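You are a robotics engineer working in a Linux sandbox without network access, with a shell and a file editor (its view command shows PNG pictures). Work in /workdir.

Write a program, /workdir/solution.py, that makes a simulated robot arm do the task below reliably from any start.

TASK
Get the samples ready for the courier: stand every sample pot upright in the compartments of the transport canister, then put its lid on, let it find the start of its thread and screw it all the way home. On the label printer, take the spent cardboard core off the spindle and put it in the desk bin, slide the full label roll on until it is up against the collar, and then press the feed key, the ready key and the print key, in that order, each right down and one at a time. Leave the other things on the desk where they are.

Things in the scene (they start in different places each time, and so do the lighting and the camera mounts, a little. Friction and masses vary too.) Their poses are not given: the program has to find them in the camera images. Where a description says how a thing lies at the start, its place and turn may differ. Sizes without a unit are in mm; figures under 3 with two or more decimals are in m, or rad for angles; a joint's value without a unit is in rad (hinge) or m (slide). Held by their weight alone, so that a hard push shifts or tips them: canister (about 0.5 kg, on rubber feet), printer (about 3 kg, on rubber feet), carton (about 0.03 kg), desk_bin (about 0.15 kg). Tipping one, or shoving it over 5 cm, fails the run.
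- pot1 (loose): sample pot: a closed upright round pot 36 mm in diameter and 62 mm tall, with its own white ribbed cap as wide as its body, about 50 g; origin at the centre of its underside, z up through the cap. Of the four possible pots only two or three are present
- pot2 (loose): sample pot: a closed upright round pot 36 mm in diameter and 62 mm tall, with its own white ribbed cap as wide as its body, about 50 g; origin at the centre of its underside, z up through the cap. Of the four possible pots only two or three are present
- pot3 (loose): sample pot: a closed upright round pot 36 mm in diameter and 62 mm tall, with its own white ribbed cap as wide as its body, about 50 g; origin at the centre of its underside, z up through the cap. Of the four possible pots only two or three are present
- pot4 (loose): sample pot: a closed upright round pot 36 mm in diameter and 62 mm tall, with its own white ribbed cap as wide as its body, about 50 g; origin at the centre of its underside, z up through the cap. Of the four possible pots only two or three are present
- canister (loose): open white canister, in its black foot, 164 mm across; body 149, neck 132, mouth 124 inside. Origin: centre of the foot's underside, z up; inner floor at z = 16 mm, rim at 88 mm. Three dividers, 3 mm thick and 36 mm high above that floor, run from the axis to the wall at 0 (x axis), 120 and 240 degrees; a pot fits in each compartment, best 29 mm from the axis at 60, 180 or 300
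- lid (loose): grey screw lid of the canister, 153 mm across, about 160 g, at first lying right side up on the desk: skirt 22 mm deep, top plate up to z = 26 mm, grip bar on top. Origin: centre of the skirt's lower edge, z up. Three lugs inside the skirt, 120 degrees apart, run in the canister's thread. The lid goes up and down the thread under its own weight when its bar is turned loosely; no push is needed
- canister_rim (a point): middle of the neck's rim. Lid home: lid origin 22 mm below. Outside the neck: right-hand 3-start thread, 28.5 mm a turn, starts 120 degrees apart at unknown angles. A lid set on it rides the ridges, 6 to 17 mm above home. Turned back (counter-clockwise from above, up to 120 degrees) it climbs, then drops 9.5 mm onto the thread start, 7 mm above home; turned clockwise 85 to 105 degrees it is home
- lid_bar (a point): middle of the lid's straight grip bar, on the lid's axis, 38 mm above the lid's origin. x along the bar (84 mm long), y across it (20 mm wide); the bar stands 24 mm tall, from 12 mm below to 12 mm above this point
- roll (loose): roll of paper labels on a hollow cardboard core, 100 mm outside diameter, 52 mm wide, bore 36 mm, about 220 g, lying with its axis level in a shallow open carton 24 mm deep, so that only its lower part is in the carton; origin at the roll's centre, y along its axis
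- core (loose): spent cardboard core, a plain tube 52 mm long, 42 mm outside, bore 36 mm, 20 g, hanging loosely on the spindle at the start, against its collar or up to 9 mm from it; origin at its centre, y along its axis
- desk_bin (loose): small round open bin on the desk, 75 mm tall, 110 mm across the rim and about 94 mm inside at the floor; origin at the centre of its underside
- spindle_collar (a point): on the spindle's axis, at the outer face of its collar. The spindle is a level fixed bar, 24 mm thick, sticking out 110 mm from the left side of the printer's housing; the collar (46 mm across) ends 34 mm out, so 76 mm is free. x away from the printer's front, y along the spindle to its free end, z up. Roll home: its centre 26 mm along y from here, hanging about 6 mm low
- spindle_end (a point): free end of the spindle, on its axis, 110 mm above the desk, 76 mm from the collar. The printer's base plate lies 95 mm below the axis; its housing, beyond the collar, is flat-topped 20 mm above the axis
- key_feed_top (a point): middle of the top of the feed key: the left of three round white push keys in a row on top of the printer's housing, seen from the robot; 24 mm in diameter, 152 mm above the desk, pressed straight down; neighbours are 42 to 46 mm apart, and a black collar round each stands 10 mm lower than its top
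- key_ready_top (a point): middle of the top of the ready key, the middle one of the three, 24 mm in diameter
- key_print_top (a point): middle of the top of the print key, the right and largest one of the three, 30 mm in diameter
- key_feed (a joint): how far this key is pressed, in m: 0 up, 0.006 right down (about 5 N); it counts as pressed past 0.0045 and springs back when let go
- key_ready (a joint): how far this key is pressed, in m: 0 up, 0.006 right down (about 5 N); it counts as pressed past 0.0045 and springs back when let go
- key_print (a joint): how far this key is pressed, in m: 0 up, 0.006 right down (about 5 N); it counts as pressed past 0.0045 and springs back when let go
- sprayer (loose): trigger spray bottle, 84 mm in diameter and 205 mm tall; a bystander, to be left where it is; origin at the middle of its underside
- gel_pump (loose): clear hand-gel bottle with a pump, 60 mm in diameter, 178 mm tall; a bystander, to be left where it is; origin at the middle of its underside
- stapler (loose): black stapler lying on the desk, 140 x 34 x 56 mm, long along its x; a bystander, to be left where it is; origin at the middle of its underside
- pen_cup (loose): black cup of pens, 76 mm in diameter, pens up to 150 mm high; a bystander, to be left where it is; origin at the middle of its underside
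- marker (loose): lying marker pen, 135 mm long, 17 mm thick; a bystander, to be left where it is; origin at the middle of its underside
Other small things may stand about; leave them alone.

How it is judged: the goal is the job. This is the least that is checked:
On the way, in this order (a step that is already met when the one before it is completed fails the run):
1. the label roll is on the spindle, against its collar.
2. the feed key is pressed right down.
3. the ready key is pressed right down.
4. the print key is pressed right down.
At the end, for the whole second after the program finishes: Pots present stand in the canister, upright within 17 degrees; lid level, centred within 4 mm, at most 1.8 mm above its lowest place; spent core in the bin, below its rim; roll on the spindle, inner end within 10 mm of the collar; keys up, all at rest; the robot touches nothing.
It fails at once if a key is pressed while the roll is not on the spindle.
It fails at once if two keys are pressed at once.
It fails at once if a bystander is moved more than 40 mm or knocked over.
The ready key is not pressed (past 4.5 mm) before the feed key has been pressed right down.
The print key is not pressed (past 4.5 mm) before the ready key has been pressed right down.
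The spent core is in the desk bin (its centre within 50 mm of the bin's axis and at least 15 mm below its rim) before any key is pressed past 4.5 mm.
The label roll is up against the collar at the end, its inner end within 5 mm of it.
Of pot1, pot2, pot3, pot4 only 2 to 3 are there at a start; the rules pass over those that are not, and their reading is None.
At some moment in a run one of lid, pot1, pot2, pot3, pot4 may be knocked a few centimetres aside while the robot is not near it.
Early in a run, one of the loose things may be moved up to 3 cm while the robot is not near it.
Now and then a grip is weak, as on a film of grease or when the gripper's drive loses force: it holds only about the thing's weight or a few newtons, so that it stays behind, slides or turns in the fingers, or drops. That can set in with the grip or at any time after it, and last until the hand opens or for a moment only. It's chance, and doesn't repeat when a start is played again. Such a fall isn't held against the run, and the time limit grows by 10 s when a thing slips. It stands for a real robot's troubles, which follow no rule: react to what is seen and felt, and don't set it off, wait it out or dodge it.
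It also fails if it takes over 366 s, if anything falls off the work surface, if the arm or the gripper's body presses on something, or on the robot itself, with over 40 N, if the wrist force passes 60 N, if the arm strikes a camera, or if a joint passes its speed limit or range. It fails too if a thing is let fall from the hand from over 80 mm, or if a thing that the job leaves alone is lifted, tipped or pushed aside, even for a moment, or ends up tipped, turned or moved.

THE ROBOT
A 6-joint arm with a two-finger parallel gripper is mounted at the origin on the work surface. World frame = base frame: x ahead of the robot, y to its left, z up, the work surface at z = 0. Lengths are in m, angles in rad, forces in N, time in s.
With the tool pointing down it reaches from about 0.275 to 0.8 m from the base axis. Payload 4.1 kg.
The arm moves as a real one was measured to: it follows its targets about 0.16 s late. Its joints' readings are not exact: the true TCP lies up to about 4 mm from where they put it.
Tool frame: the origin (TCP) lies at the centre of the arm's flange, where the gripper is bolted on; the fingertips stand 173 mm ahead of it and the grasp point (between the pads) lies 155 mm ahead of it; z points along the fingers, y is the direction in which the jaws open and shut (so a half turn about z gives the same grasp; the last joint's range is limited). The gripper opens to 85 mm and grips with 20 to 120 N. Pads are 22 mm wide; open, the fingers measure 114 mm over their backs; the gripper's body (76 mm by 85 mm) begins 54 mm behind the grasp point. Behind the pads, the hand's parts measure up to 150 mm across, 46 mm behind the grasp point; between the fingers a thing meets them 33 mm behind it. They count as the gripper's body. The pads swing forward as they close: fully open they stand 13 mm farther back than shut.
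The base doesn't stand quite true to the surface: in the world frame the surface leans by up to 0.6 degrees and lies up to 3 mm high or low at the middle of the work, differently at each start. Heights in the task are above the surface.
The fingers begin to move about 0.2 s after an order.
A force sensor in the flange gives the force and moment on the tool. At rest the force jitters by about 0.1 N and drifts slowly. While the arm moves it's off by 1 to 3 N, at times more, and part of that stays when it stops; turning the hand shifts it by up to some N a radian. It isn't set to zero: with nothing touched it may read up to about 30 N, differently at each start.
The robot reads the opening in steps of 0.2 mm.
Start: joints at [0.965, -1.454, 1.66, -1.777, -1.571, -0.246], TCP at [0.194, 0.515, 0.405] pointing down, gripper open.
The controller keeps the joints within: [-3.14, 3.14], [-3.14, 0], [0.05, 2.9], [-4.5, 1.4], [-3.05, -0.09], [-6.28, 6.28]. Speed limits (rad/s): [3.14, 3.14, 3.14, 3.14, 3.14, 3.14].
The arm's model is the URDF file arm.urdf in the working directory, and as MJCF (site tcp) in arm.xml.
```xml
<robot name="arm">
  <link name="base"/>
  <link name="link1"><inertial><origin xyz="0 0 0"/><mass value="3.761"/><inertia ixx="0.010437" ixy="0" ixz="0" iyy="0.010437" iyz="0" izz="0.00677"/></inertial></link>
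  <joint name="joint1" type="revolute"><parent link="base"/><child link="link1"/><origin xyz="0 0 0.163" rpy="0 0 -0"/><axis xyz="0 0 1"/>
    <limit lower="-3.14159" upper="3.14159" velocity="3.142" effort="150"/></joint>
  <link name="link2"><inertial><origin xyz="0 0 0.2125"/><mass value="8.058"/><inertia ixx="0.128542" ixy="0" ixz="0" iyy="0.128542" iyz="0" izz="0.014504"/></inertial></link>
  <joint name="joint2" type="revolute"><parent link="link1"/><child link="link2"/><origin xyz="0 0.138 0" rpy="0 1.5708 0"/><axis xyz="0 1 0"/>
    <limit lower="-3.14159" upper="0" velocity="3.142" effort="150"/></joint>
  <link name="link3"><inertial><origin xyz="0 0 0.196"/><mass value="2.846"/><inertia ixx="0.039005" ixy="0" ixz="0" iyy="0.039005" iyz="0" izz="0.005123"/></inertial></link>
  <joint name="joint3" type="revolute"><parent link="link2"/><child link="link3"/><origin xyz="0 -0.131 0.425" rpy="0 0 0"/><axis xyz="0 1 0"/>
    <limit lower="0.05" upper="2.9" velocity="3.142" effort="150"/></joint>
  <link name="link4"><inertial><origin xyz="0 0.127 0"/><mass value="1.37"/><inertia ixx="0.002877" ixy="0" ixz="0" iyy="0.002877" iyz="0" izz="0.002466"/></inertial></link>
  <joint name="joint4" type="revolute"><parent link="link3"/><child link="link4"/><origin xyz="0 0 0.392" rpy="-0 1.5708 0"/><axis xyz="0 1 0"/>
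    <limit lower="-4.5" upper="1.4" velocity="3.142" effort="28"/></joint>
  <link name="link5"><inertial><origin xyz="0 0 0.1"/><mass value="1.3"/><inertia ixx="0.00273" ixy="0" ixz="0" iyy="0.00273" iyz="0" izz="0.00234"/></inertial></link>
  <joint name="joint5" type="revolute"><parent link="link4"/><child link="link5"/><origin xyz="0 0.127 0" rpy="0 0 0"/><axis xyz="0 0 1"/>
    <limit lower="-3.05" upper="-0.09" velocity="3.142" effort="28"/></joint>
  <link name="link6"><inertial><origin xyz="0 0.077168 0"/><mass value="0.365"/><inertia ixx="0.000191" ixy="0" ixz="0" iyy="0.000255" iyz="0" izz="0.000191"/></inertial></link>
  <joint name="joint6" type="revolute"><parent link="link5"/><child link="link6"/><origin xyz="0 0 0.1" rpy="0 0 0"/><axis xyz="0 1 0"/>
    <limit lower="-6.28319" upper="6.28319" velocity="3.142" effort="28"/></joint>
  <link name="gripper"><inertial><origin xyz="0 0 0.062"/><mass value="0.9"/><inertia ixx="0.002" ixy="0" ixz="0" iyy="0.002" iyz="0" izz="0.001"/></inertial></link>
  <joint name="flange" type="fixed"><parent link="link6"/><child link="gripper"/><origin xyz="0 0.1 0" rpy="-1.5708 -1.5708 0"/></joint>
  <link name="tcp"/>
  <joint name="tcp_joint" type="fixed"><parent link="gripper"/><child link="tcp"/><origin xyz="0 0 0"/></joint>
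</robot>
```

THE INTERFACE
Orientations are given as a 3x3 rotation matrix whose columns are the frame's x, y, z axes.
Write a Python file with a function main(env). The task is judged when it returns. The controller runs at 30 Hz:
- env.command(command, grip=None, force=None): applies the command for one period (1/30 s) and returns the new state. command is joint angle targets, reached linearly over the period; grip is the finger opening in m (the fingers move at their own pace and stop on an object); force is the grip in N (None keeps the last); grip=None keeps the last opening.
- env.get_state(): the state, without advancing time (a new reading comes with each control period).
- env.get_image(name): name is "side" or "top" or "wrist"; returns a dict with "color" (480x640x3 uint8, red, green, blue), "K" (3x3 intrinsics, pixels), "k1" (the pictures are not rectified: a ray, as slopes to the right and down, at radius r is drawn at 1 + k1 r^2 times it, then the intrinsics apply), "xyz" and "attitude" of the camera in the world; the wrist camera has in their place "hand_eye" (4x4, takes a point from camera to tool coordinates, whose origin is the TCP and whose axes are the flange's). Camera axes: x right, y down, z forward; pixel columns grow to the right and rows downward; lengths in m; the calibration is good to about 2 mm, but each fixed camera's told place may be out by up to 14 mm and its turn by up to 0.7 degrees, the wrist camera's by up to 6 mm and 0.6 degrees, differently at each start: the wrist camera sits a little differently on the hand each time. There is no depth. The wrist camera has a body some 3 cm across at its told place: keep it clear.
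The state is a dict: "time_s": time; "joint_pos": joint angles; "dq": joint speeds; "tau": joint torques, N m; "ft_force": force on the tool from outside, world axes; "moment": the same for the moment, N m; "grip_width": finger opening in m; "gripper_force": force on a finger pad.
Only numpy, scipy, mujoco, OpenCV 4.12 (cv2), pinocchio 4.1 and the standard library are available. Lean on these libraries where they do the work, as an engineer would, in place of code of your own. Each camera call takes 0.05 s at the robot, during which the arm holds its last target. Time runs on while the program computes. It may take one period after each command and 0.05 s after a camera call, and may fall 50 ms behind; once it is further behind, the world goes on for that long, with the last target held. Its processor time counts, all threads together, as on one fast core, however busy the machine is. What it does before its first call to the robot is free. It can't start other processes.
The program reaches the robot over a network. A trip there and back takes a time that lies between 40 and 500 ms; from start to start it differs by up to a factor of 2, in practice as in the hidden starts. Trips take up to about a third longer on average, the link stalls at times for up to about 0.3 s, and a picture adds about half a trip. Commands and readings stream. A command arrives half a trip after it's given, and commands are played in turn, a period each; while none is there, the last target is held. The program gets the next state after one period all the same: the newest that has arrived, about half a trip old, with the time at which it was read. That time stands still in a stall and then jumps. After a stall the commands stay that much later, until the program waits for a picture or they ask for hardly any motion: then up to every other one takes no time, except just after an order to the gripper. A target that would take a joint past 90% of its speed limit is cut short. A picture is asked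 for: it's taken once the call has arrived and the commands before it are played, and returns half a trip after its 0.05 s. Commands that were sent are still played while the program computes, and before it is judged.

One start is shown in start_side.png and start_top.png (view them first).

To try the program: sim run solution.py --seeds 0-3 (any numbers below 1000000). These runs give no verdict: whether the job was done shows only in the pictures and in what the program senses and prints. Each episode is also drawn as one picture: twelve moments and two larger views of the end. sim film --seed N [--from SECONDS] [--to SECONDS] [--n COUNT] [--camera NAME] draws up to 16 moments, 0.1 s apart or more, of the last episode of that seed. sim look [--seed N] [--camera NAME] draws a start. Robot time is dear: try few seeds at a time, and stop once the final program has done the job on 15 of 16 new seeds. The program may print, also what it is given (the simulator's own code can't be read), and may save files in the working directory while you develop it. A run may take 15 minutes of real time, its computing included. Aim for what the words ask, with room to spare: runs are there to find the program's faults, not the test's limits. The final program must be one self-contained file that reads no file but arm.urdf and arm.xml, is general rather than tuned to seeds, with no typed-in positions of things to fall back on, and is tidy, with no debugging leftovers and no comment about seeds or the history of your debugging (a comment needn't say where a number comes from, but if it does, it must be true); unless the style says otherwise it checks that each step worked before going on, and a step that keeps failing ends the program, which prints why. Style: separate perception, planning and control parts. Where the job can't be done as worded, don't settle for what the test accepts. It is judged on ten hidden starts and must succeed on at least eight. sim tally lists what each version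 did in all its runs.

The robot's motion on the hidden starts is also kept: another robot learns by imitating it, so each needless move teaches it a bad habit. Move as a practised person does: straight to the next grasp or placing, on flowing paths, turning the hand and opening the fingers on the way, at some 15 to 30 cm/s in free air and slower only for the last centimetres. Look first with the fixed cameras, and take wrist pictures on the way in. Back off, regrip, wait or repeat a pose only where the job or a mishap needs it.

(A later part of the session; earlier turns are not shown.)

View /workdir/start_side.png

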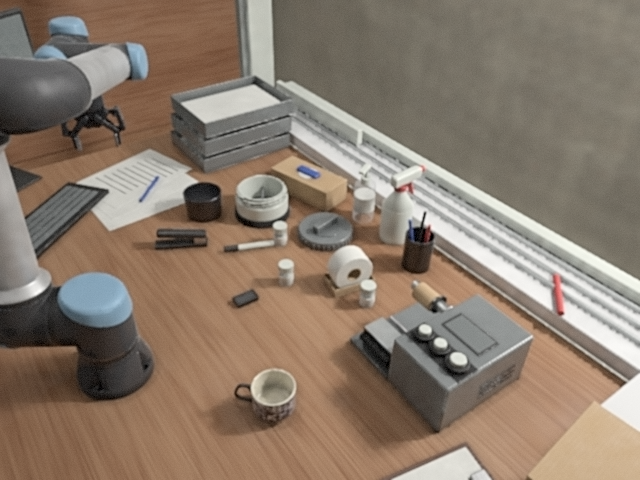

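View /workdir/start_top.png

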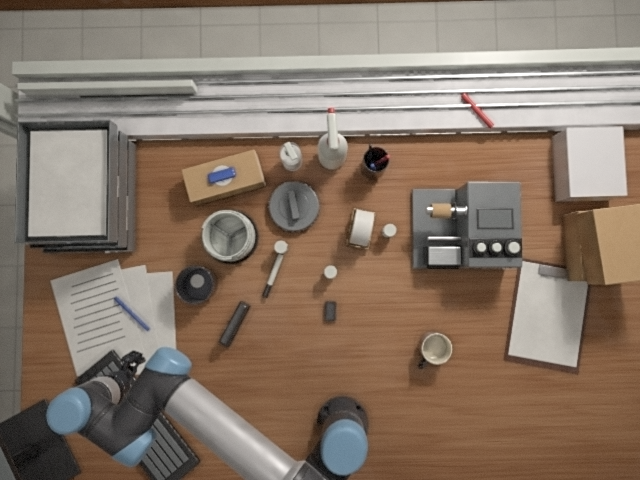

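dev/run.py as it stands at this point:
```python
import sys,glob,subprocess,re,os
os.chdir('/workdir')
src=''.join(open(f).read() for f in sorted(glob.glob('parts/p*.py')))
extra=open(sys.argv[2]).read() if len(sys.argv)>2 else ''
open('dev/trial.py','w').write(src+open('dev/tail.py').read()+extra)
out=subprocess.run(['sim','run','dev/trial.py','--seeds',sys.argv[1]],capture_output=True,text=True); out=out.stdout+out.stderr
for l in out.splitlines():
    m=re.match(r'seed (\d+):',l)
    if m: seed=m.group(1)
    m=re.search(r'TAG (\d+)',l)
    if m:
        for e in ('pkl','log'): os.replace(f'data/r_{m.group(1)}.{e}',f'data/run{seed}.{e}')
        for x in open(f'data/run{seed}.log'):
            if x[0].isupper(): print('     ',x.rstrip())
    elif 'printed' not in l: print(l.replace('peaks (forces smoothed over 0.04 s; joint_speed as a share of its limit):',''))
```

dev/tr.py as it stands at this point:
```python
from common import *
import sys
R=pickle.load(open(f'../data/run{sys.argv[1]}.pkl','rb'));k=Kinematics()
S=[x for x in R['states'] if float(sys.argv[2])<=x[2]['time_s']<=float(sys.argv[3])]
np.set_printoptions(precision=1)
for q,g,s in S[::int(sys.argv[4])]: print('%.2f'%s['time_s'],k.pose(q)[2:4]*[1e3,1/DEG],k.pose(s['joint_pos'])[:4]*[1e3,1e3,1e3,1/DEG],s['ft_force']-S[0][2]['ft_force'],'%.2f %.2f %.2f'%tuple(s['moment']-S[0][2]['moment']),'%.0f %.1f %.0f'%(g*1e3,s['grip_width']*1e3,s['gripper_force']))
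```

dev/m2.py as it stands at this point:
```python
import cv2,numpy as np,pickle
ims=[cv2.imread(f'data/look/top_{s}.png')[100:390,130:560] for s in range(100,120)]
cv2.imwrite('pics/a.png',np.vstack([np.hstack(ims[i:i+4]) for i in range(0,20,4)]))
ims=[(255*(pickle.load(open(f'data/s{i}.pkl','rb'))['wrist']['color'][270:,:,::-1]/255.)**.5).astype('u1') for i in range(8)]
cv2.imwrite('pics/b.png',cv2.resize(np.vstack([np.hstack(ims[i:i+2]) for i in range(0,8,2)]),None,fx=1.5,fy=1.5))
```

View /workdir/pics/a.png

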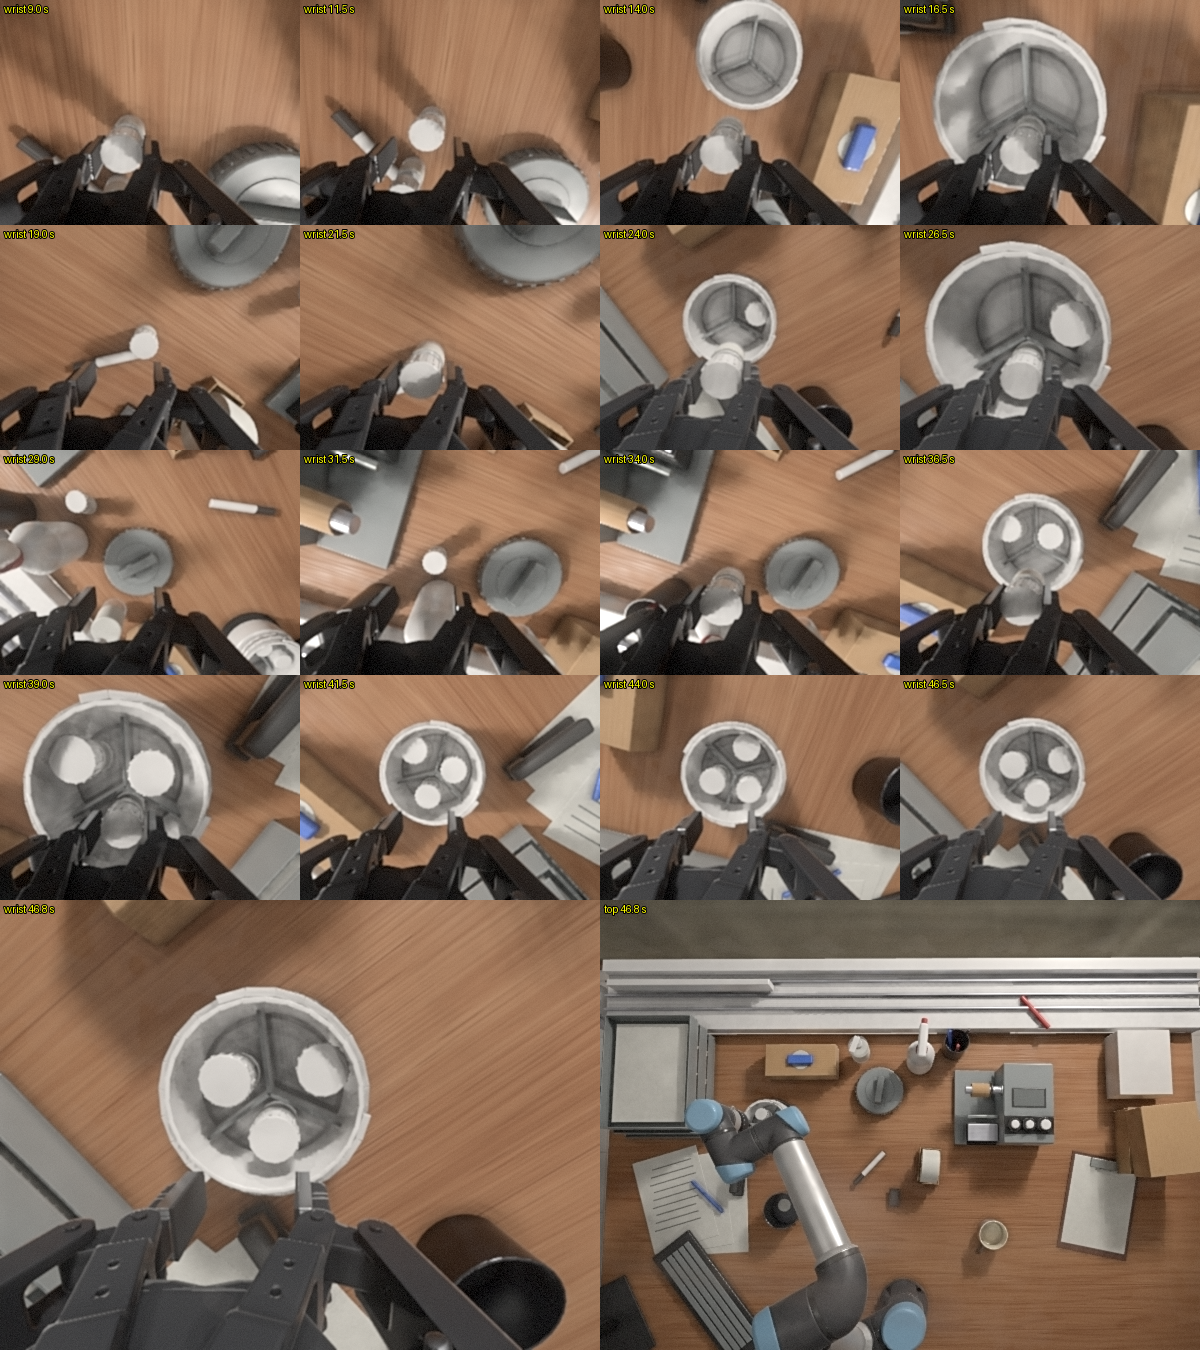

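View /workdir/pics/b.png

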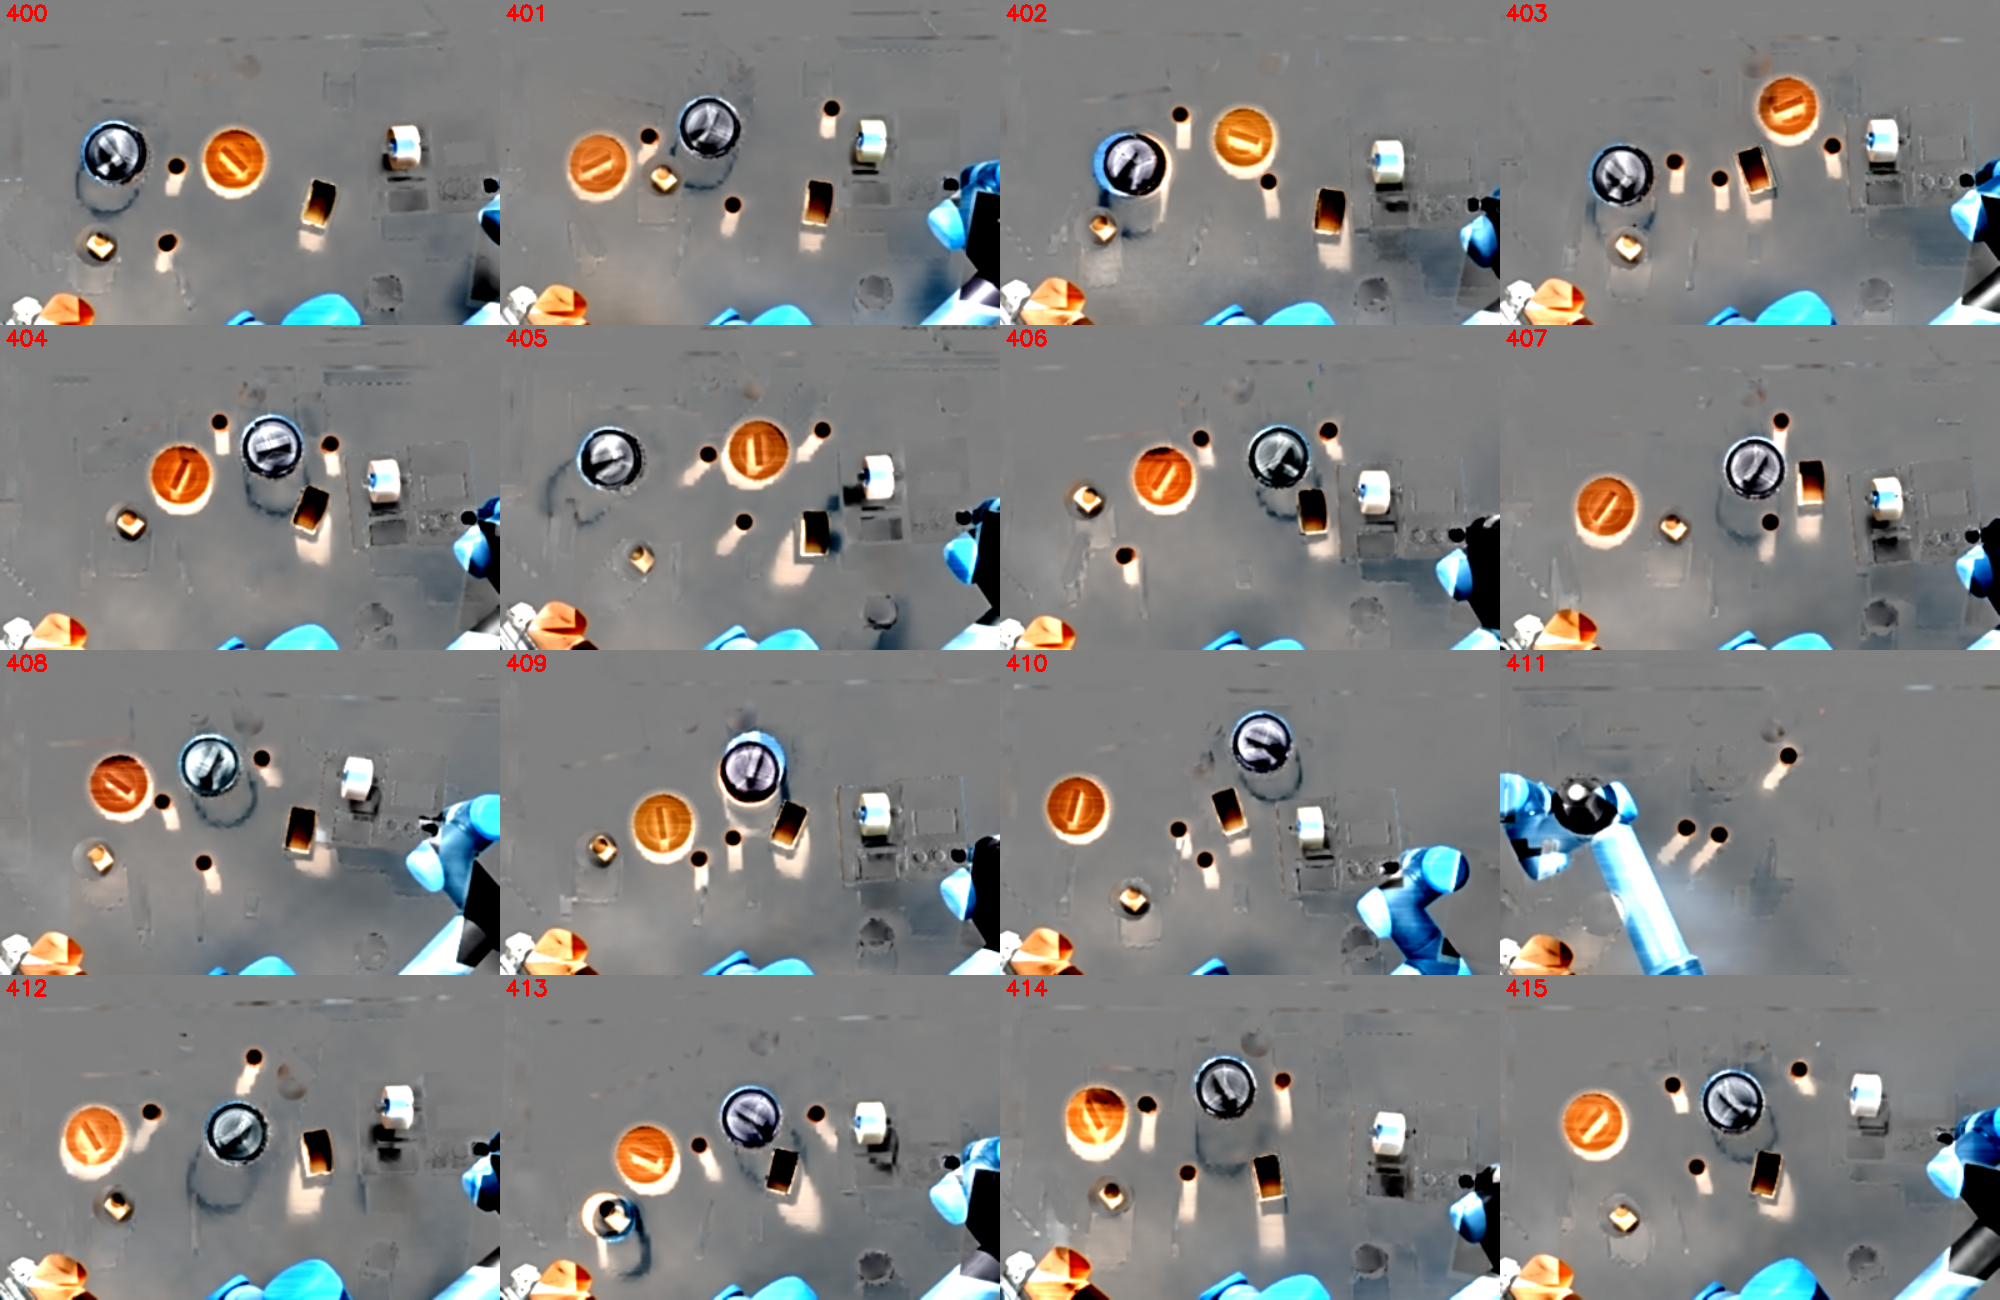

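```bash
cd /workdir; cp solution.py data/solution_v2.py; python - <<'E'
import cv2,numpy as np,subprocess
ims=[]
for rng in ('--from 0 --to 7','--from 7'):
  for sd in (402,409,413):
    f=subprocess.run(f'sim film --seed {sd} --n 2 --camera top {rng}',shell=True,capture_output=True,text=True).stdout.split()[-1]
    im=cv2.imread(f); a,b=[cv2.GaussianBlur(x[100:360,100:500].astype('f4'),(0,0),.7) for x in (im[:,:600],im[:,600:])]; b*=np.median((a+1)/(b+1))
    d=cv2.resize(np.clip(128+3*(b-a),0,255).astype('u1'),None,fx=1.25,fy=1.25); cv2.putText(d,f'{sd} {rng}',(5,20),0,.7,(0,0,255),2); ims.append(d)
cv2.imwrite('pics/b.png',np.vstack([np.hstack(ims[:3]),np.hstack(ims[3:])]))
E
cat > dev/potsonly.py <<'E'

def _stop(s): raise StepFailed('pots only')
CloseCanister.run=_stop; Worker.survey=lambda s:None
E
python dev/run.py 411 dev/potsonly.py; grep "in slot\|^look\|refine" data/run411.log | cut -c1-80; grep -c "in slot" data/run*.log
```

View /workdir/pics/b.png

```text
seed 411: ran (50.83 s, 1.75 s of it while the program computed)
   {'wrist_N': 16.12, 'joint_speed': 0.53}
      SLIP [0.5017 0.166  0.0559 1.5601 0.    ] [0.0001 0.     0.0002 0.     0.    ] 8.9667
      Packing a pot: the grip gave way.
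      SLIP [ 0.5018  0.166   0.0556  1.7346 -0.0001] [ 0.0001  0.      0.0002  0.     -0.0001] 12.8667
      Packing a pot: the grip gave way.
      Stopped: a pot does not stand upright in its compartment.
      End 49.1083
seed 411 drawn, picture: /workdir/pics/film_76_411.png
1 run
look 0 4.8083 [0.4866 0.14   0.18   1.5601 0.    ]
look 1 6.825 [0.5015 0.1437 0.106  1.5601 0.    ]
look 2 10.7167 [0.5053 0.1443 0.106  1.7346 0.    ]
look 3 14.6083 [0.5054 0.1443 0.106  1.7346 0.    ]
look 4 19.075 [0.5689 0.381  0.18   1.7453 0.    ]
refine [0.5623 0.4189 0.0882] [0. 0.] [ 0. -0.  0.  0.  0.]
look 5 23.9083 [0.5019 0.0767 0.106  2.6005 0.    ]
look 6 28.8083 [0.589  0.4337 0.18   3.6477 0.    ]
refine [0.5618 0.42   0.0886] [0.2697 0.6486] [-0.0099 -0.1844  0.0245  0.0099  
look 7 34.2833 [ 0.6974 -0.079   0.2517  3.4732  0.    ]
look 8 40.75 [0.5356 0.4357 0.18   5.7421 0.    ]
refine [0.5617 0.4202 0.0887] [0.1773 0.773 ] [ 0.2077 -0.204   0.0249 -0.1094 -
look 9 44.5167 [0.5359 0.4357 0.17   5.7421 0.    ]
refine [0.5616 0.4202 0.0886] [0.1816 0.7758] [ 0.212  -0.1985  0.1148 -0.0986 -
in slot 2.6005 [0.003  0.     0.0024] 0.6875 0.6613
in slot 4.6949 [-0.0243  0.0033  0.0024] 0.4141 0.3173
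in slot 6.7893 [-0.0026 -0.0018  0.0006] 0.6961 0.8474
look 10 46.775 [0.5608 0.4502 0.17   4.7421 0.    ]
refine [0.5616 0.4202 0.0885] [0.1987 0.7671] [ 0.222  -0.2112  0.1586 -0.0414 -
in slot 2.6005 [0.0019 0.0007 0.0004] 0.6598 0.7322
in slot 4.6949 [-0.0228  0.001  -0.    ] 0.2115 0.2984
in slot 6.7893 [-0.0019 -0.0007 -0.0022] 0.9053 0.7226
look 11 49.1083 [0.5864 0.4372 0.17   3.7421 0.    ]
refine [0.5616 0.4202 0.0885] [0.1776 0.7518] [ 0.2826 -0.1941  0.1715 -0.0114  
in slot 2.6005 [ 0.0017  0.001  -0.0003] 0.8911 0.8668
in slot 4.6949 [-0.0222  0.0017  0.    ] 0.3905 0.2696
in slot 6.7893 [-0.0018 -0.0013 -0.0021] 0.9247 0.7286
data/run0.log:0
data/run1.log:3
data/run10.log:3
data/run106.log:4
data/run11.log:3
data/run119.log:3
data/run12.log:12
data/run13.log:3
data/run14.log:2
data/run15.log:9
data/run16.log:3
data/run17.log:2
data/run18.log:3
data/run19.log:3
data/run2.log:3
data/run20.log:3
data/run21.log:3
data/run3.log:2
data/run306.log:3
data/run4.log:3
data/run411.log:9
data/run5.log:3
data/run6.log:3
data/run7.log:3
data/run8.log:3
data/run9.log:3
```

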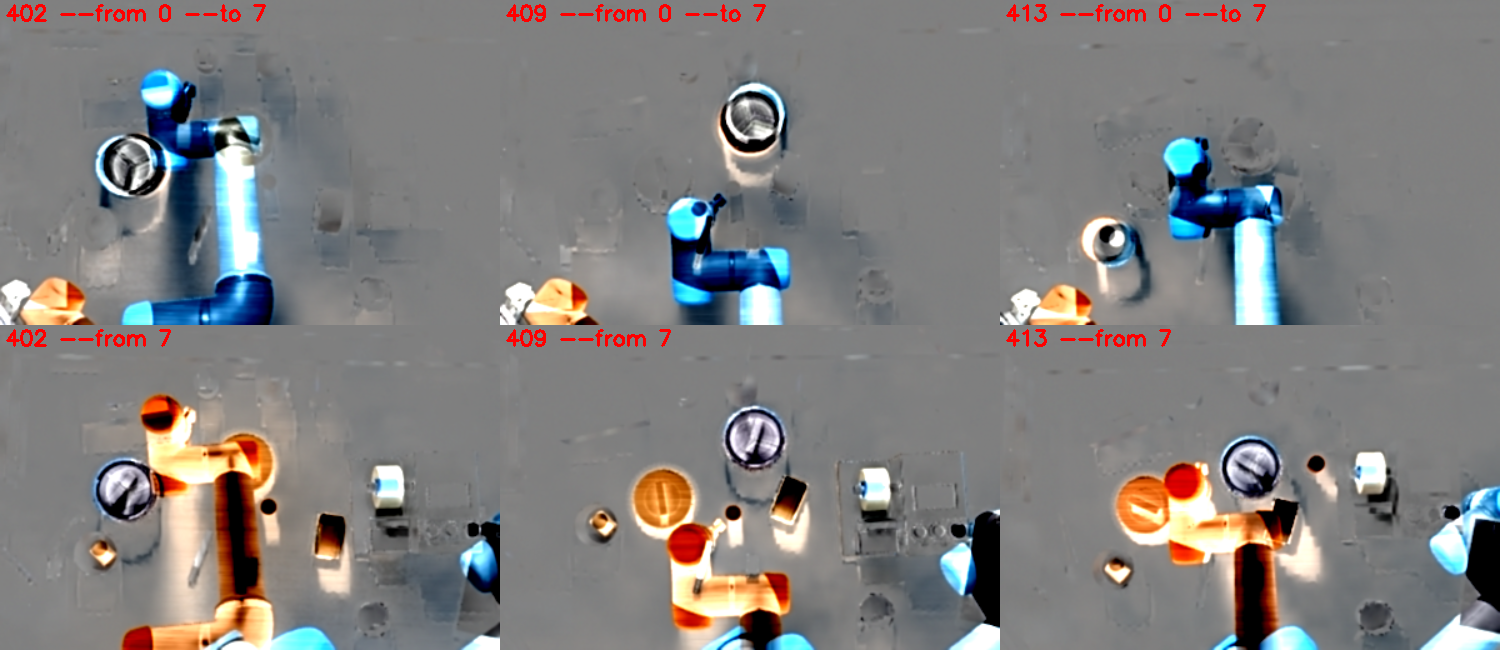

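```bash
cd /workdir/dev; grep "^grip" ../data/run411.log; python tr.py 411 8.2 9.5 1; echo; python tr.py 411 12.1 13.4 1; echo;  python tr.py 411 16.0 17.2 1; grep -H SLIP ../data/run*.log
```

```text
grip 0.0352 25.1987 8.6
grip 0.0352 25.1996 12.5
grip 0.0352 25.1349 16.3583
grip 0.0352 25.1979 25.625
grip 0.0352 25.3073 36.5083
8.20 [55.7 89.4] [501.5 166.   57.1  89.4] [0. 0. 0.] 0.00 0.00 0.00 0 54.1 0
8.23 [55.7 89.4] [501.5 166.   56.6  89.4] [ 0.5  0.3 -0.4] 0.01 0.00 0.00 0 54.1 0
8.27 [55.7 89.4] [501.5 166.   56.3  89.4] [ 0.  -0.   0.3] 0.01 -0.00 0.02 0 54.1 0
8.30 [55.7 89.4] [501.5 166.   56.1  89.4] [ 0.4  0.2 -0.1] 0.00 -0.01 0.01 0 54.1 0
8.33 [55.7 89.4] [501.6 166.   56.   89.4] [ 0.6 -0.4  0.1] 0.00 -0.02 0.01 0 52.5 0
8.37 [55.7 89.4] [501.6 166.   55.9  89.4] [0.5 0.  0.1] 0.01 -0.02 0.02 0 48.2 0
8.40 [55.7 89.4] [501.6 166.   55.8  89.4] [0.6 0.3 0.1] 0.01 -0.02 0.01 0 43.3 0
8.43 [55.7 89.4] [501.6 166.   55.8  89.4] [0.2 0.1 0.2] 0.01 -0.01 0.00 0 39.5 0
8.47 [55.7 89.4] [501.6 166.   55.9  89.4] [ 0.6 -0.4  3.4] -0.04 -0.03 0.01 0 35.2 25
8.49 [55.7 89.4] [501.7 166.   55.9  89.4] [-0.9 -0.4  2.4] -0.03 0.22 0.01 0 35.2 25
8.53 [55.7 89.4] [501.7 166.   55.9  89.4] [-0.5 -0.3  2.6] -0.01 0.18 0.01 0 35.2 25
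8.57 [55.7 89.4] [501.7 166.   55.9  89.4] [-0.5 -0.1  2.7] -0.02 0.21 -0.00 0 35.2 25
8.60 [55.7 89.4] [501.7 166.   55.9  89.4] [-0.8 -0.3  3.1] -0.02 0.20 0.01 0 35.2 25
8.63 [55.8 89.4] [501.7 166.   55.9  89.4] [ 0.8 -0.1  1.2] -0.01 -0.19 0.01 0 35.2 25
8.67 [56.1 89.4] [501.7 166.   55.9  89.4] [ 0.3 -0.1  2. ] -0.00 -0.04 0.01 0 35.2 25
8.69 [56.9 89.4] [501.7 166.   55.9  89.4] [ 0.2 -0.   1.8] 0.00 -0.01 0.01 0 35.2 25
8.73 [58.4 89.4] [501.7 166.   55.8  89.4] [ 0.8 -0.5  0.2] -0.00 -0.10 -0.01 0 35.7 6
8.77 [60.6 89.4] [501.6 166.   55.8  89.4] [ 0.7 -0.5 -0. ] -0.00 -0.09 -0.00 43 35.9 3
8.80 [62.9 89.4] [501.6 166.   55.8  89.4] [ 0.5 -0.4 -0.3] 0.00 -0.07 -0.00 43 35.9 2
8.83 [65.  89.4] [501.6 166.   55.8  89.4] [ 0.7 -0.3  0.2] 0.00 -0.07 0.00 43 35.9 2
8.87 [67.  89.4] [501.6 166.   55.8  89.4] [ 0.4  0.  -0.1] 0.00 -0.07 0.00 43 35.9 1
8.90 [68.3 89.4] [501.6 166.   55.8  89.4] [ 0.4 -0.3  0.1] -0.01 -0.07 -0.01 43 35.9 1
8.93 [68.9 89.4] [501.6 166.   55.8  89.4] [ 0.6 -0.5 -0. ] -0.00 -0.07 0.00 43 35.9 1
8.97 [68.9 89.4] [501.6 166.   55.8  89.4] [ 0.7 -0.3 -0.2] 0.00 -0.06 -0.00 43 35.9 1
9.00 [69.  89.4] [501.6 166.   55.8  89.4] [ 1.  -0.3 -0.1] -0.00 -0.06 0.00 43 35.9 1
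9.03 [69.2 89.4] [501.6 166.   55.8  89.4] [ 0.7 -0.4 -0.1] 0.00 -0.07 0.00 43 35.9 1
9.07 [70.  89.4] [501.6 166.   55.8  89.4] [ 0.7 -0.3 -0.5] -0.01 -0.06 0.00 43 35.9 1
9.10 [71.6 89.4] [501.6 166.   55.8  89.4] [ 0.6 -0.6 -0.6] 0.00 -0.05 -0.01 43 35.9 1
9.13 [74.1 89.4] [501.5 166.   56.   89.4] [ 0.4 -0.5 -0.7] -0.00 -0.05 -0.01 43 35.9 1
9.17 [77.6 89.5] [501.5 166.   56.4  89.4] [ 0.7 -0.  -0.6] 0.01 -0.04 0.00 43 35.9 1
9.19 [81.9 89.8] [501.5 166.   56.9  89.4] [-0.  -0.2 -0.5] 0.00 -0.03 0.01 43 35.9 1
9.23 [86.9 90.2] [501.5 166.   58.3  89.4] [ 0.5  0.2 -0.8] -0.00 -0.02 0.02 54 35.9 1
9.27 [92.1 91.1] [501.5 166.   59.7  89.4] [ 0.2  0.3 -1.2] 0.00 0.00 0.02 54 35.9 1
9.30 [96.8 92.2] [501.5 166.   61.4  89.4] [ 0.3 -0.5 -1.7] -0.01 0.04 0.01 54 35.9 1
9.33 [100.5  93.6] [501.6 166.   63.1  89.4] [ 0.2  0.2 -1.1] 0.00 0.04 0.02 54 37.2 0
9.37 [103.   95.1] [501.6 166.   64.7  89.4] [ 0.3  0.6 -0.7] 0.00 0.03 0.03 54 41.8 0
9.40 [104.5  96.4] [501.7 166.   66.   89.4] [ 0.5  0.4 -0.6] 0.00 0.01 0.02 54 43.1 0
9.43 [105.3  97.5] [501.7 166.   67.   89.4] [ 0.8  0.9 -0.6] 0.02 0.00 0.03 54 43.1 0
9.47 [105.7  98.4] [501.7 166.   67.7  89.4] [ 0.6  0.8 -0.7] 0.01 0.02 0.02 54 43.1 0
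9.50 [105.9  98.9] [501.6 166.   68.3  89.4] [ 0.7  0.6 -0.8] 0.01 0.02 0.01 54 43.1 0

12.13 [55.5 99.4] [501.6 165.9  56.4  99.4] [0. 0. 0.] 0.00 0.00 0.00 0 54.1 0
12.17 [55.5 99.4] [501.6 165.9  56.   99.4] [ 0.2 -0.4 -0. ] -0.01 0.00 -0.01 0 54.1 0
12.20 [55.5 99.4] [501.6 165.9  55.8  99.4] [ 0.8 -0.5 -0.2] -0.00 -0.00 -0.01 0 54.1 0
12.23 [55.5 99.4] [501.7 165.9  55.7  99.4] [ 0.2 -0.3 -0. ] -0.00 -0.01 -0.00 0 52.5 0
12.27 [55.5 99.4] [501.7 165.9  55.6  99.4] [ 0.4 -0.3 -0.3] -0.00 -0.02 -0.00 0 48.2 0
12.30 [55.5 99.4] [501.7 165.9  55.6  99.4] [ 0.2 -0.3  0.3] 0.01 -0.01 0.00 0 43.3 0
12.32 [55.5 99.4] [501.7 165.9  55.5  99.4] [ 0.5 -0.1  0.1] 0.01 -0.01 -0.01 0 39.5 0
12.37 [55.5 99.4] [501.8 165.9  55.6  99.4] [ 0.8 -0.   3.2] -0.03 -0.03 0.02 0 35.2 25
12.40 [55.5 99.4] [501.8 166.   55.6  99.4] [-0.4  0.1  2.6] -0.02 0.19 0.01 0 35.2 25
12.43 [55.5 99.4] [501.8 166.   55.6  99.4] [-0.4  0.1  3.2] -0.02 0.19 0.01 0 35.2 25
12.47 [55.5 99.4] [501.8 166.   55.6  99.4] [-0.4 -0.2  2.9] -0.01 0.20 0.01 0 35.2 25
12.50 [55.5 99.4] [501.8 166.   55.6  99.4] [-0.5 -0.1  2.7] -0.02 0.21 0.01 0 35.2 25
12.53 [55.5 99.4] [501.8 166.   55.6  99.4] [ 0.7 -0.1  0.9] 0.04 -0.19 0.01 0 35.2 25
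12.57 [55.8 99.4] [501.8 166.   55.6  99.4] [ 0.6 -0.   1.7] 0.01 -0.03 0.00 0 35.2 25
12.60 [56.6 99.4] [501.8 166.   55.6  99.4] [0.9 0.1 0.4] 0.02 -0.12 -0.00 0 35.3 20
12.63 [58.2 99.4] [501.8 166.   55.6  99.4] [0.3 0.3 0.5] 0.01 -0.09 0.00 0 35.7 6
12.67 [60.3 99.4] [501.7 165.9  55.5  99.4] [0.2 0.3 0.3] 0.02 -0.08 0.01 43 35.9 3
12.70 [62.6 99.4] [501.7 165.9  55.5  99.4] [ 0.3 -0.   0.3] 0.02 -0.07 -0.00 43 35.9 2
12.73 [64.8 99.4] [501.7 166.   55.5  99.4] [ 0.3 -0.   0.2] 0.02 -0.08 -0.00 43 35.9 2
12.77 [66.7 99.4] [501.7 165.9  55.5  99.4] [ 0.5 -0.2  0.5] 0.02 -0.07 0.01 43 35.9 1
12.80 [68.  99.4] [501.7 165.9  55.5  99.4] [ 0.7 -0.   0.6] 0.01 -0.06 0.00 43 35.9 1
12.83 [68.6 99.4] [501.7 166.   55.5  99.4] [0.4 0.2 0.2] 0.02 -0.06 0.00 43 35.9 1
12.87 [68.6 99.4] [501.7 165.9  55.5  99.4] [0.4 0.1 0.3] 0.02 -0.06 0.01 43 35.9 1
12.90 [68.7 99.4] [501.7 166.   55.5  99.4] [0.4 0.2 0.2] 0.02 -0.06 -0.00 43 35.9 1
12.93 [69.  99.4] [501.7 165.9  55.5  99.4] [0.4 0.  0. ] 0.01 -0.07 0.01 43 35.9 1
12.97 [69.8 99.4] [501.7 165.9  55.5  99.4] [0.4 0.1 0. ] 0.02 -0.06 -0.00 43 35.9 1
13.00 [71.3 99.4] [501.7 165.9  55.5  99.4] [ 0.  -0.1 -0.3] 0.01 -0.04 0.00 43 35.9 1
13.02 [73.8 99.4] [501.7 165.9  55.6  99.4] [ 0.2 -0.1 -0.5] 0.00 -0.03 -0.00 43 35.9 1
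13.07 [77.3 99.4] [501.6 165.9  56.1  99.4] [ 0.8 -0.3 -0.3] 0.01 -0.06 -0.02 43 35.9 1
13.09 [81.6 99.4] [501.6 165.9  56.6  99.4] [ 1.   0.1 -0.5] 0.01 -0.05 -0.01 43 35.9 1
13.13 [86.5 99.4] [501.6 165.9  58.   99.4] [ 0.9 -0.7 -0.6] -0.00 -0.03 -0.02 54 35.9 1
13.16 [91.6 99.4] [501.6 165.9  59.1  99.4] [ 0.8 -0.3 -0.3] 0.01 -0.02 0.00 54 35.9 1
13.20 [96.2 99.4] [501.6 165.9  61.1  99.4] [ 0.6 -0.4 -0.6] -0.00 0.00 -0.01 54 35.9 1
13.23 [100.   99.4] [501.7 165.9  62.9  99.4] [ 0.6 -0.4 -0.3] -0.00 0.01 0.00 54 37.2 0
13.27 [102.8  99.4] [501.7 165.9  64.4  99.4] [ 0.4 -0.6  0.4] -0.01 0.00 -0.01 54 41.8 0
13.30 [104.4  99.4] [501.8 166.   65.7  99.4] [ 0.2 -0.8  0.5] -0.02 0.00 -0.02 54 43.1 0
13.33 [105.3  99.4] [501.8 166.   66.7  99.4] [ 0.3 -0.3  0.3] -0.02 0.01 -0.02 54 43.1 0
13.37 [105.7  99.4] [501.8 166.   67.4  99.4] [ 0.5 -0.6 -0.2] -0.03 -0.00 -0.02 54 43.1 0
13.40 [105.9  99.4] [501.7 166.   68.   99.4] [ 0.7 -1.1 -0.2] -0.02 -0.01 -0.03 54 43.1 0

16.02 [55.3 99.4] [501.5 165.8  55.8  99.4] [0. 0. 0.] 0.00 0.00 0.00 0 54.1 0
16.05 [55.3 99.4] [501.5 165.8  55.7  99.4] [0.2 0.1 0. ] 0.01 -0.00 -0.01 0 54.1 0
16.09 [55.3 99.4] [501.5 165.8  55.5  99.4] [0.3 0.1 0.2] 0.00 -0.00 -0.01 0 52.5 0
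16.12 [55.3 99.4] [501.5 165.8  55.4  99.4] [ 0.6 -0.2  0. ] 0.01 -0.02 -0.00 0 49.3 0
16.16 [55.3 99.4] [501.5 165.8  55.4  99.4] [0.3 0.1 0.1] -0.00 -0.01 -0.01 0 43.3 0
16.18 [55.3 99.4] [501.5 165.8  55.4  99.4] [ 0.3  0.1 -0.2] 0.01 -0.00 -0.00 0 39.5 0
16.23 [55.3 99.4] [501.6 165.8  55.4  99.4] [ 1.  -0.2  3. ] -0.03 -0.05 -0.01 0 35.2 25
16.26 [55.3 99.4] [501.6 165.8  55.5  99.4] [-0.1  0.3  2.5] -0.01 0.17 -0.00 0 35.2 25
16.29 [55.3 99.4] [501.6 165.8  55.5  99.4] [-0.2  0.2  3. ] -0.03 0.16 -0.00 0 35.2 25
16.32 [55.3 99.4] [501.6 165.8  55.4  99.4] [-0.2  0.2  2.7] -0.02 0.18 -0.01 0 35.2 25
16.36 [55.3 99.4] [501.6 165.8  55.4  99.4] [-0.3  0.3  2.8] -0.02 0.18 0.00 0 35.2 25
16.39 [55.3 99.4] [501.6 165.8  55.4  99.4] [-0.6  0.   3.1] -0.02 0.18 -0.00 0 35.2 25
16.43 [55.6 99.4] [501.6 165.8  55.4  99.4] [-0.4  0.1  2.7] -0.02 0.19 0.01 0 35.2 25
16.46 [56.4 99.4] [501.6 165.8  55.5  99.4] [-0.5  0.3  2.9] -0.03 0.18 -0.00 0 35.2 25
16.48 [58.  99.4] [501.6 165.8  55.4  99.4] [-0.4  0.2  2.9] -0.02 0.20 -0.00 0 35.2 25
16.52 [60.5 99.4] [501.6 165.8  55.4  99.4] [-0.3  0.2  2.8] -0.01 0.19 -0.01 0 35.2 25
16.56 [63.9 99.4] [501.6 165.8  55.4  99.4] [-0.3  0.1  3. ] -0.02 0.20 -0.00 0 35.2 25
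16.59 [68.4 99.4] [501.6 165.8  55.4  99.4] [-0.2  0.1  2.8] -0.02 0.20 -0.00 0 35.2 25
16.62 [73.9 99.4] [501.6 165.8  55.4  99.4] [-0.4  0.2  2.7] -0.02 0.19 -0.01 0 35.2 25
16.66 [80.4 99.4] [501.6 165.8  55.4  99.4] [-0.1  0.5  2.8] -0.02 0.20 0.00 0 35.2 25
16.69 [87.8 99.4] [501.6 165.8  55.4  99.4] [-0.3  0.1  2.9] -0.02 0.20 0.00 0 35.2 25
16.73 [95.8 99.4] [501.6 165.8  55.4  99.4] [-0.3  0.3  2.9] -0.02 0.20 0.00 0 35.2 25
16.76 [104.1  99.4] [501.6 165.8  55.4  99.4] [-0.5  0.2  3.1] -0.03 0.18 0.00 0 35.2 25
16.79 [112.3  99.4] [501.6 165.8  55.4  99.4] [-0.7  0.2  2.8] -0.02 0.19 0.00 0 35.2 25
16.82 [120.1  99.4] [501.6 165.8  55.5  99.4] [-0.1  0.2  2.3] -0.01 0.12 0.00 0 35.2 25
16.86 [127.3  99.4] [501.6 165.8  55.5  99.4] [0.9 0.2 0.3] 0.03 -0.11 -0.01 0 35.2 25
16.89 [133.6  99.4] [501.5 165.8  55.6  99.4] [ 0.7  0.2 -1.2] 0.01 -0.01 0.00 0 35.2 25
16.93 [138.9  99.4] [501.5 165.8  55.9  99.4] [ 0.5  0.7 -0.7] 0.01 -0.02 0.00 0 35.2 25
16.96 [143.1  99.5] [501.4 165.8  56.7  99.4] [ 0.6  0.5 -0.7] 0.01 -0.02 -0.01 0 35.2 25
16.98 [146.5  99.5] [501.3 165.8  57.6  99.4] [ 0.1  0.3 -1.1] -0.00 0.01 -0.01 0 35.2 25
17.02 [149.2  99.5] [501.3 165.8  60.   99.4] [ 0.6  0.1 -2.2] -0.02 0.01 -0.01 0 35.2 25
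17.06 [151.7  99.5] [501.3 165.8  62.9  99.4] [ 1.1 -0.1 -2.2] -0.02 0.00 -0.01 0 35.2 25
17.09 [154.1  99.6] [501.3 165.8  66.5  99.4] [ 0.3  0.6 -2. ] 0.00 0.00 0.01 0 35.2 25
17.12 [156.5  99.6] [501.3 165.8  69.9  99.4] [-0.1  0.3 -2. ] 0.00 0.02 0.02 0 35.2 25
17.16 [158.9  99.6] [501.4 165.9  76.6  99.4] [-0.8  0.1 -1.7] -0.02 0.03 0.02 0 35.2 25
17.19 [161.3  99.6] [501.6 166.1  82.8  99.4] [-0.4  0.4 -1.6] -0.04 0.05 0.01 0 35.2 25
../data/run10.log:SLIP [0.4027 0.1305 0.0587 1.5601 0.    ] [ 0.0001 -0.      0.0001  0.      0.    ] 6.7333
../data/run10.log:SLIP [ 0.7222  0.0681  0.0607  2.6529 -0.0002] [ 0.0001 -0.      0.0001 -0.     -0.0002] 19.95
../data/run11.log:SLIP [ 0.6812 -0.1921  0.0569 -1.9722  0.    ] [ 0.0001 -0.      0.0002  0.      0.    ] 23.5667
../data/run11.log:SLIP [ 0.595  -0.2855  0.1091 -1.5882  0.0001] [-0.     -0.      0.0001 -0.      0.0001] 56.175
../data/run13.log:SLIP [0.5581 0.0211 0.1763 0.952  0.    ] [ 0.1152 -0.1     0.1176 -0.0844  0.    ] 8.0833
../data/run13.log:SLIP [ 0.4323  0.1353  0.0591 -2.6885 -0.0003] [ 0.0001  0.      0.0001  0.     -0.0003] 22.3083
../data/run13.log:SLIP [ 0.6174  0.3568  0.1677  2.3389 -0.0001] [ 0.0054 -0.0955  0.116   0.0001 -0.0001] 56.2417
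../data/run13.log:SLIP [ 0.505  -0.0721  0.1922 -2.9584 -0.0003] [ 0.0572 -0.0333  0.0914 -0.0988 -0.0003] 89.5
../data/run15.log:SLIP [ 0.5717  0.1501  0.1802  3.5561 -0.0003] [-0.12   -0.0175  0.1228  0.4252 -0.0003] 9.3
../data/run16.log:SLIP [ 0.5827  0.1089  0.1603  1.9199 -0.    ] [ 0.0767 -0.1635  0.1033 -0.1638 -0.    ] 7.6
../data/run16.log:SLIP [ 0.4795  0.1347  0.0604 -2.726  -0.0003] [ 0.0001  0.      0.0001  0.     -0.0003] 47.1083
../data/run16.log:SLIP [ 0.6658  0.0406  0.2942 -2.5918 -0.    ] [ 0.0342 -0.2037  0.2419 -0.     -0.    ] 63.1417
../data/run3.log:SLIP [ 0.4177 -0.0373  0.0577 -0.7156  0.0004] [ 0.0001 -0.      0.0001  0.      0.0004] 14.625
../data/run411.log:SLIP [0.5017 0.166  0.0559 1.5601 0.    ] [0.0001 0.     0.0002 0.     0.    ] 8.9667
../data/run411.log:SLIP [ 0.5018  0.166   0.0556  1.7346 -0.0001] [ 0.0001  0.      0.0002  0.     -0.0001] 12.8667
../data/run9.log:SLIP [0.4104 0.1815 0.058  1.5601 0.0001] [0.0001 0.     0.0001 0.     0.0001] 7.0083
../data/run9.log:SLIP [ 0.4494 -0.0386  0.1004 -3.2856 -0.0007] [ 0.0002 -0.0001  0.0002 -0.     -0.0007] 72.9917
```

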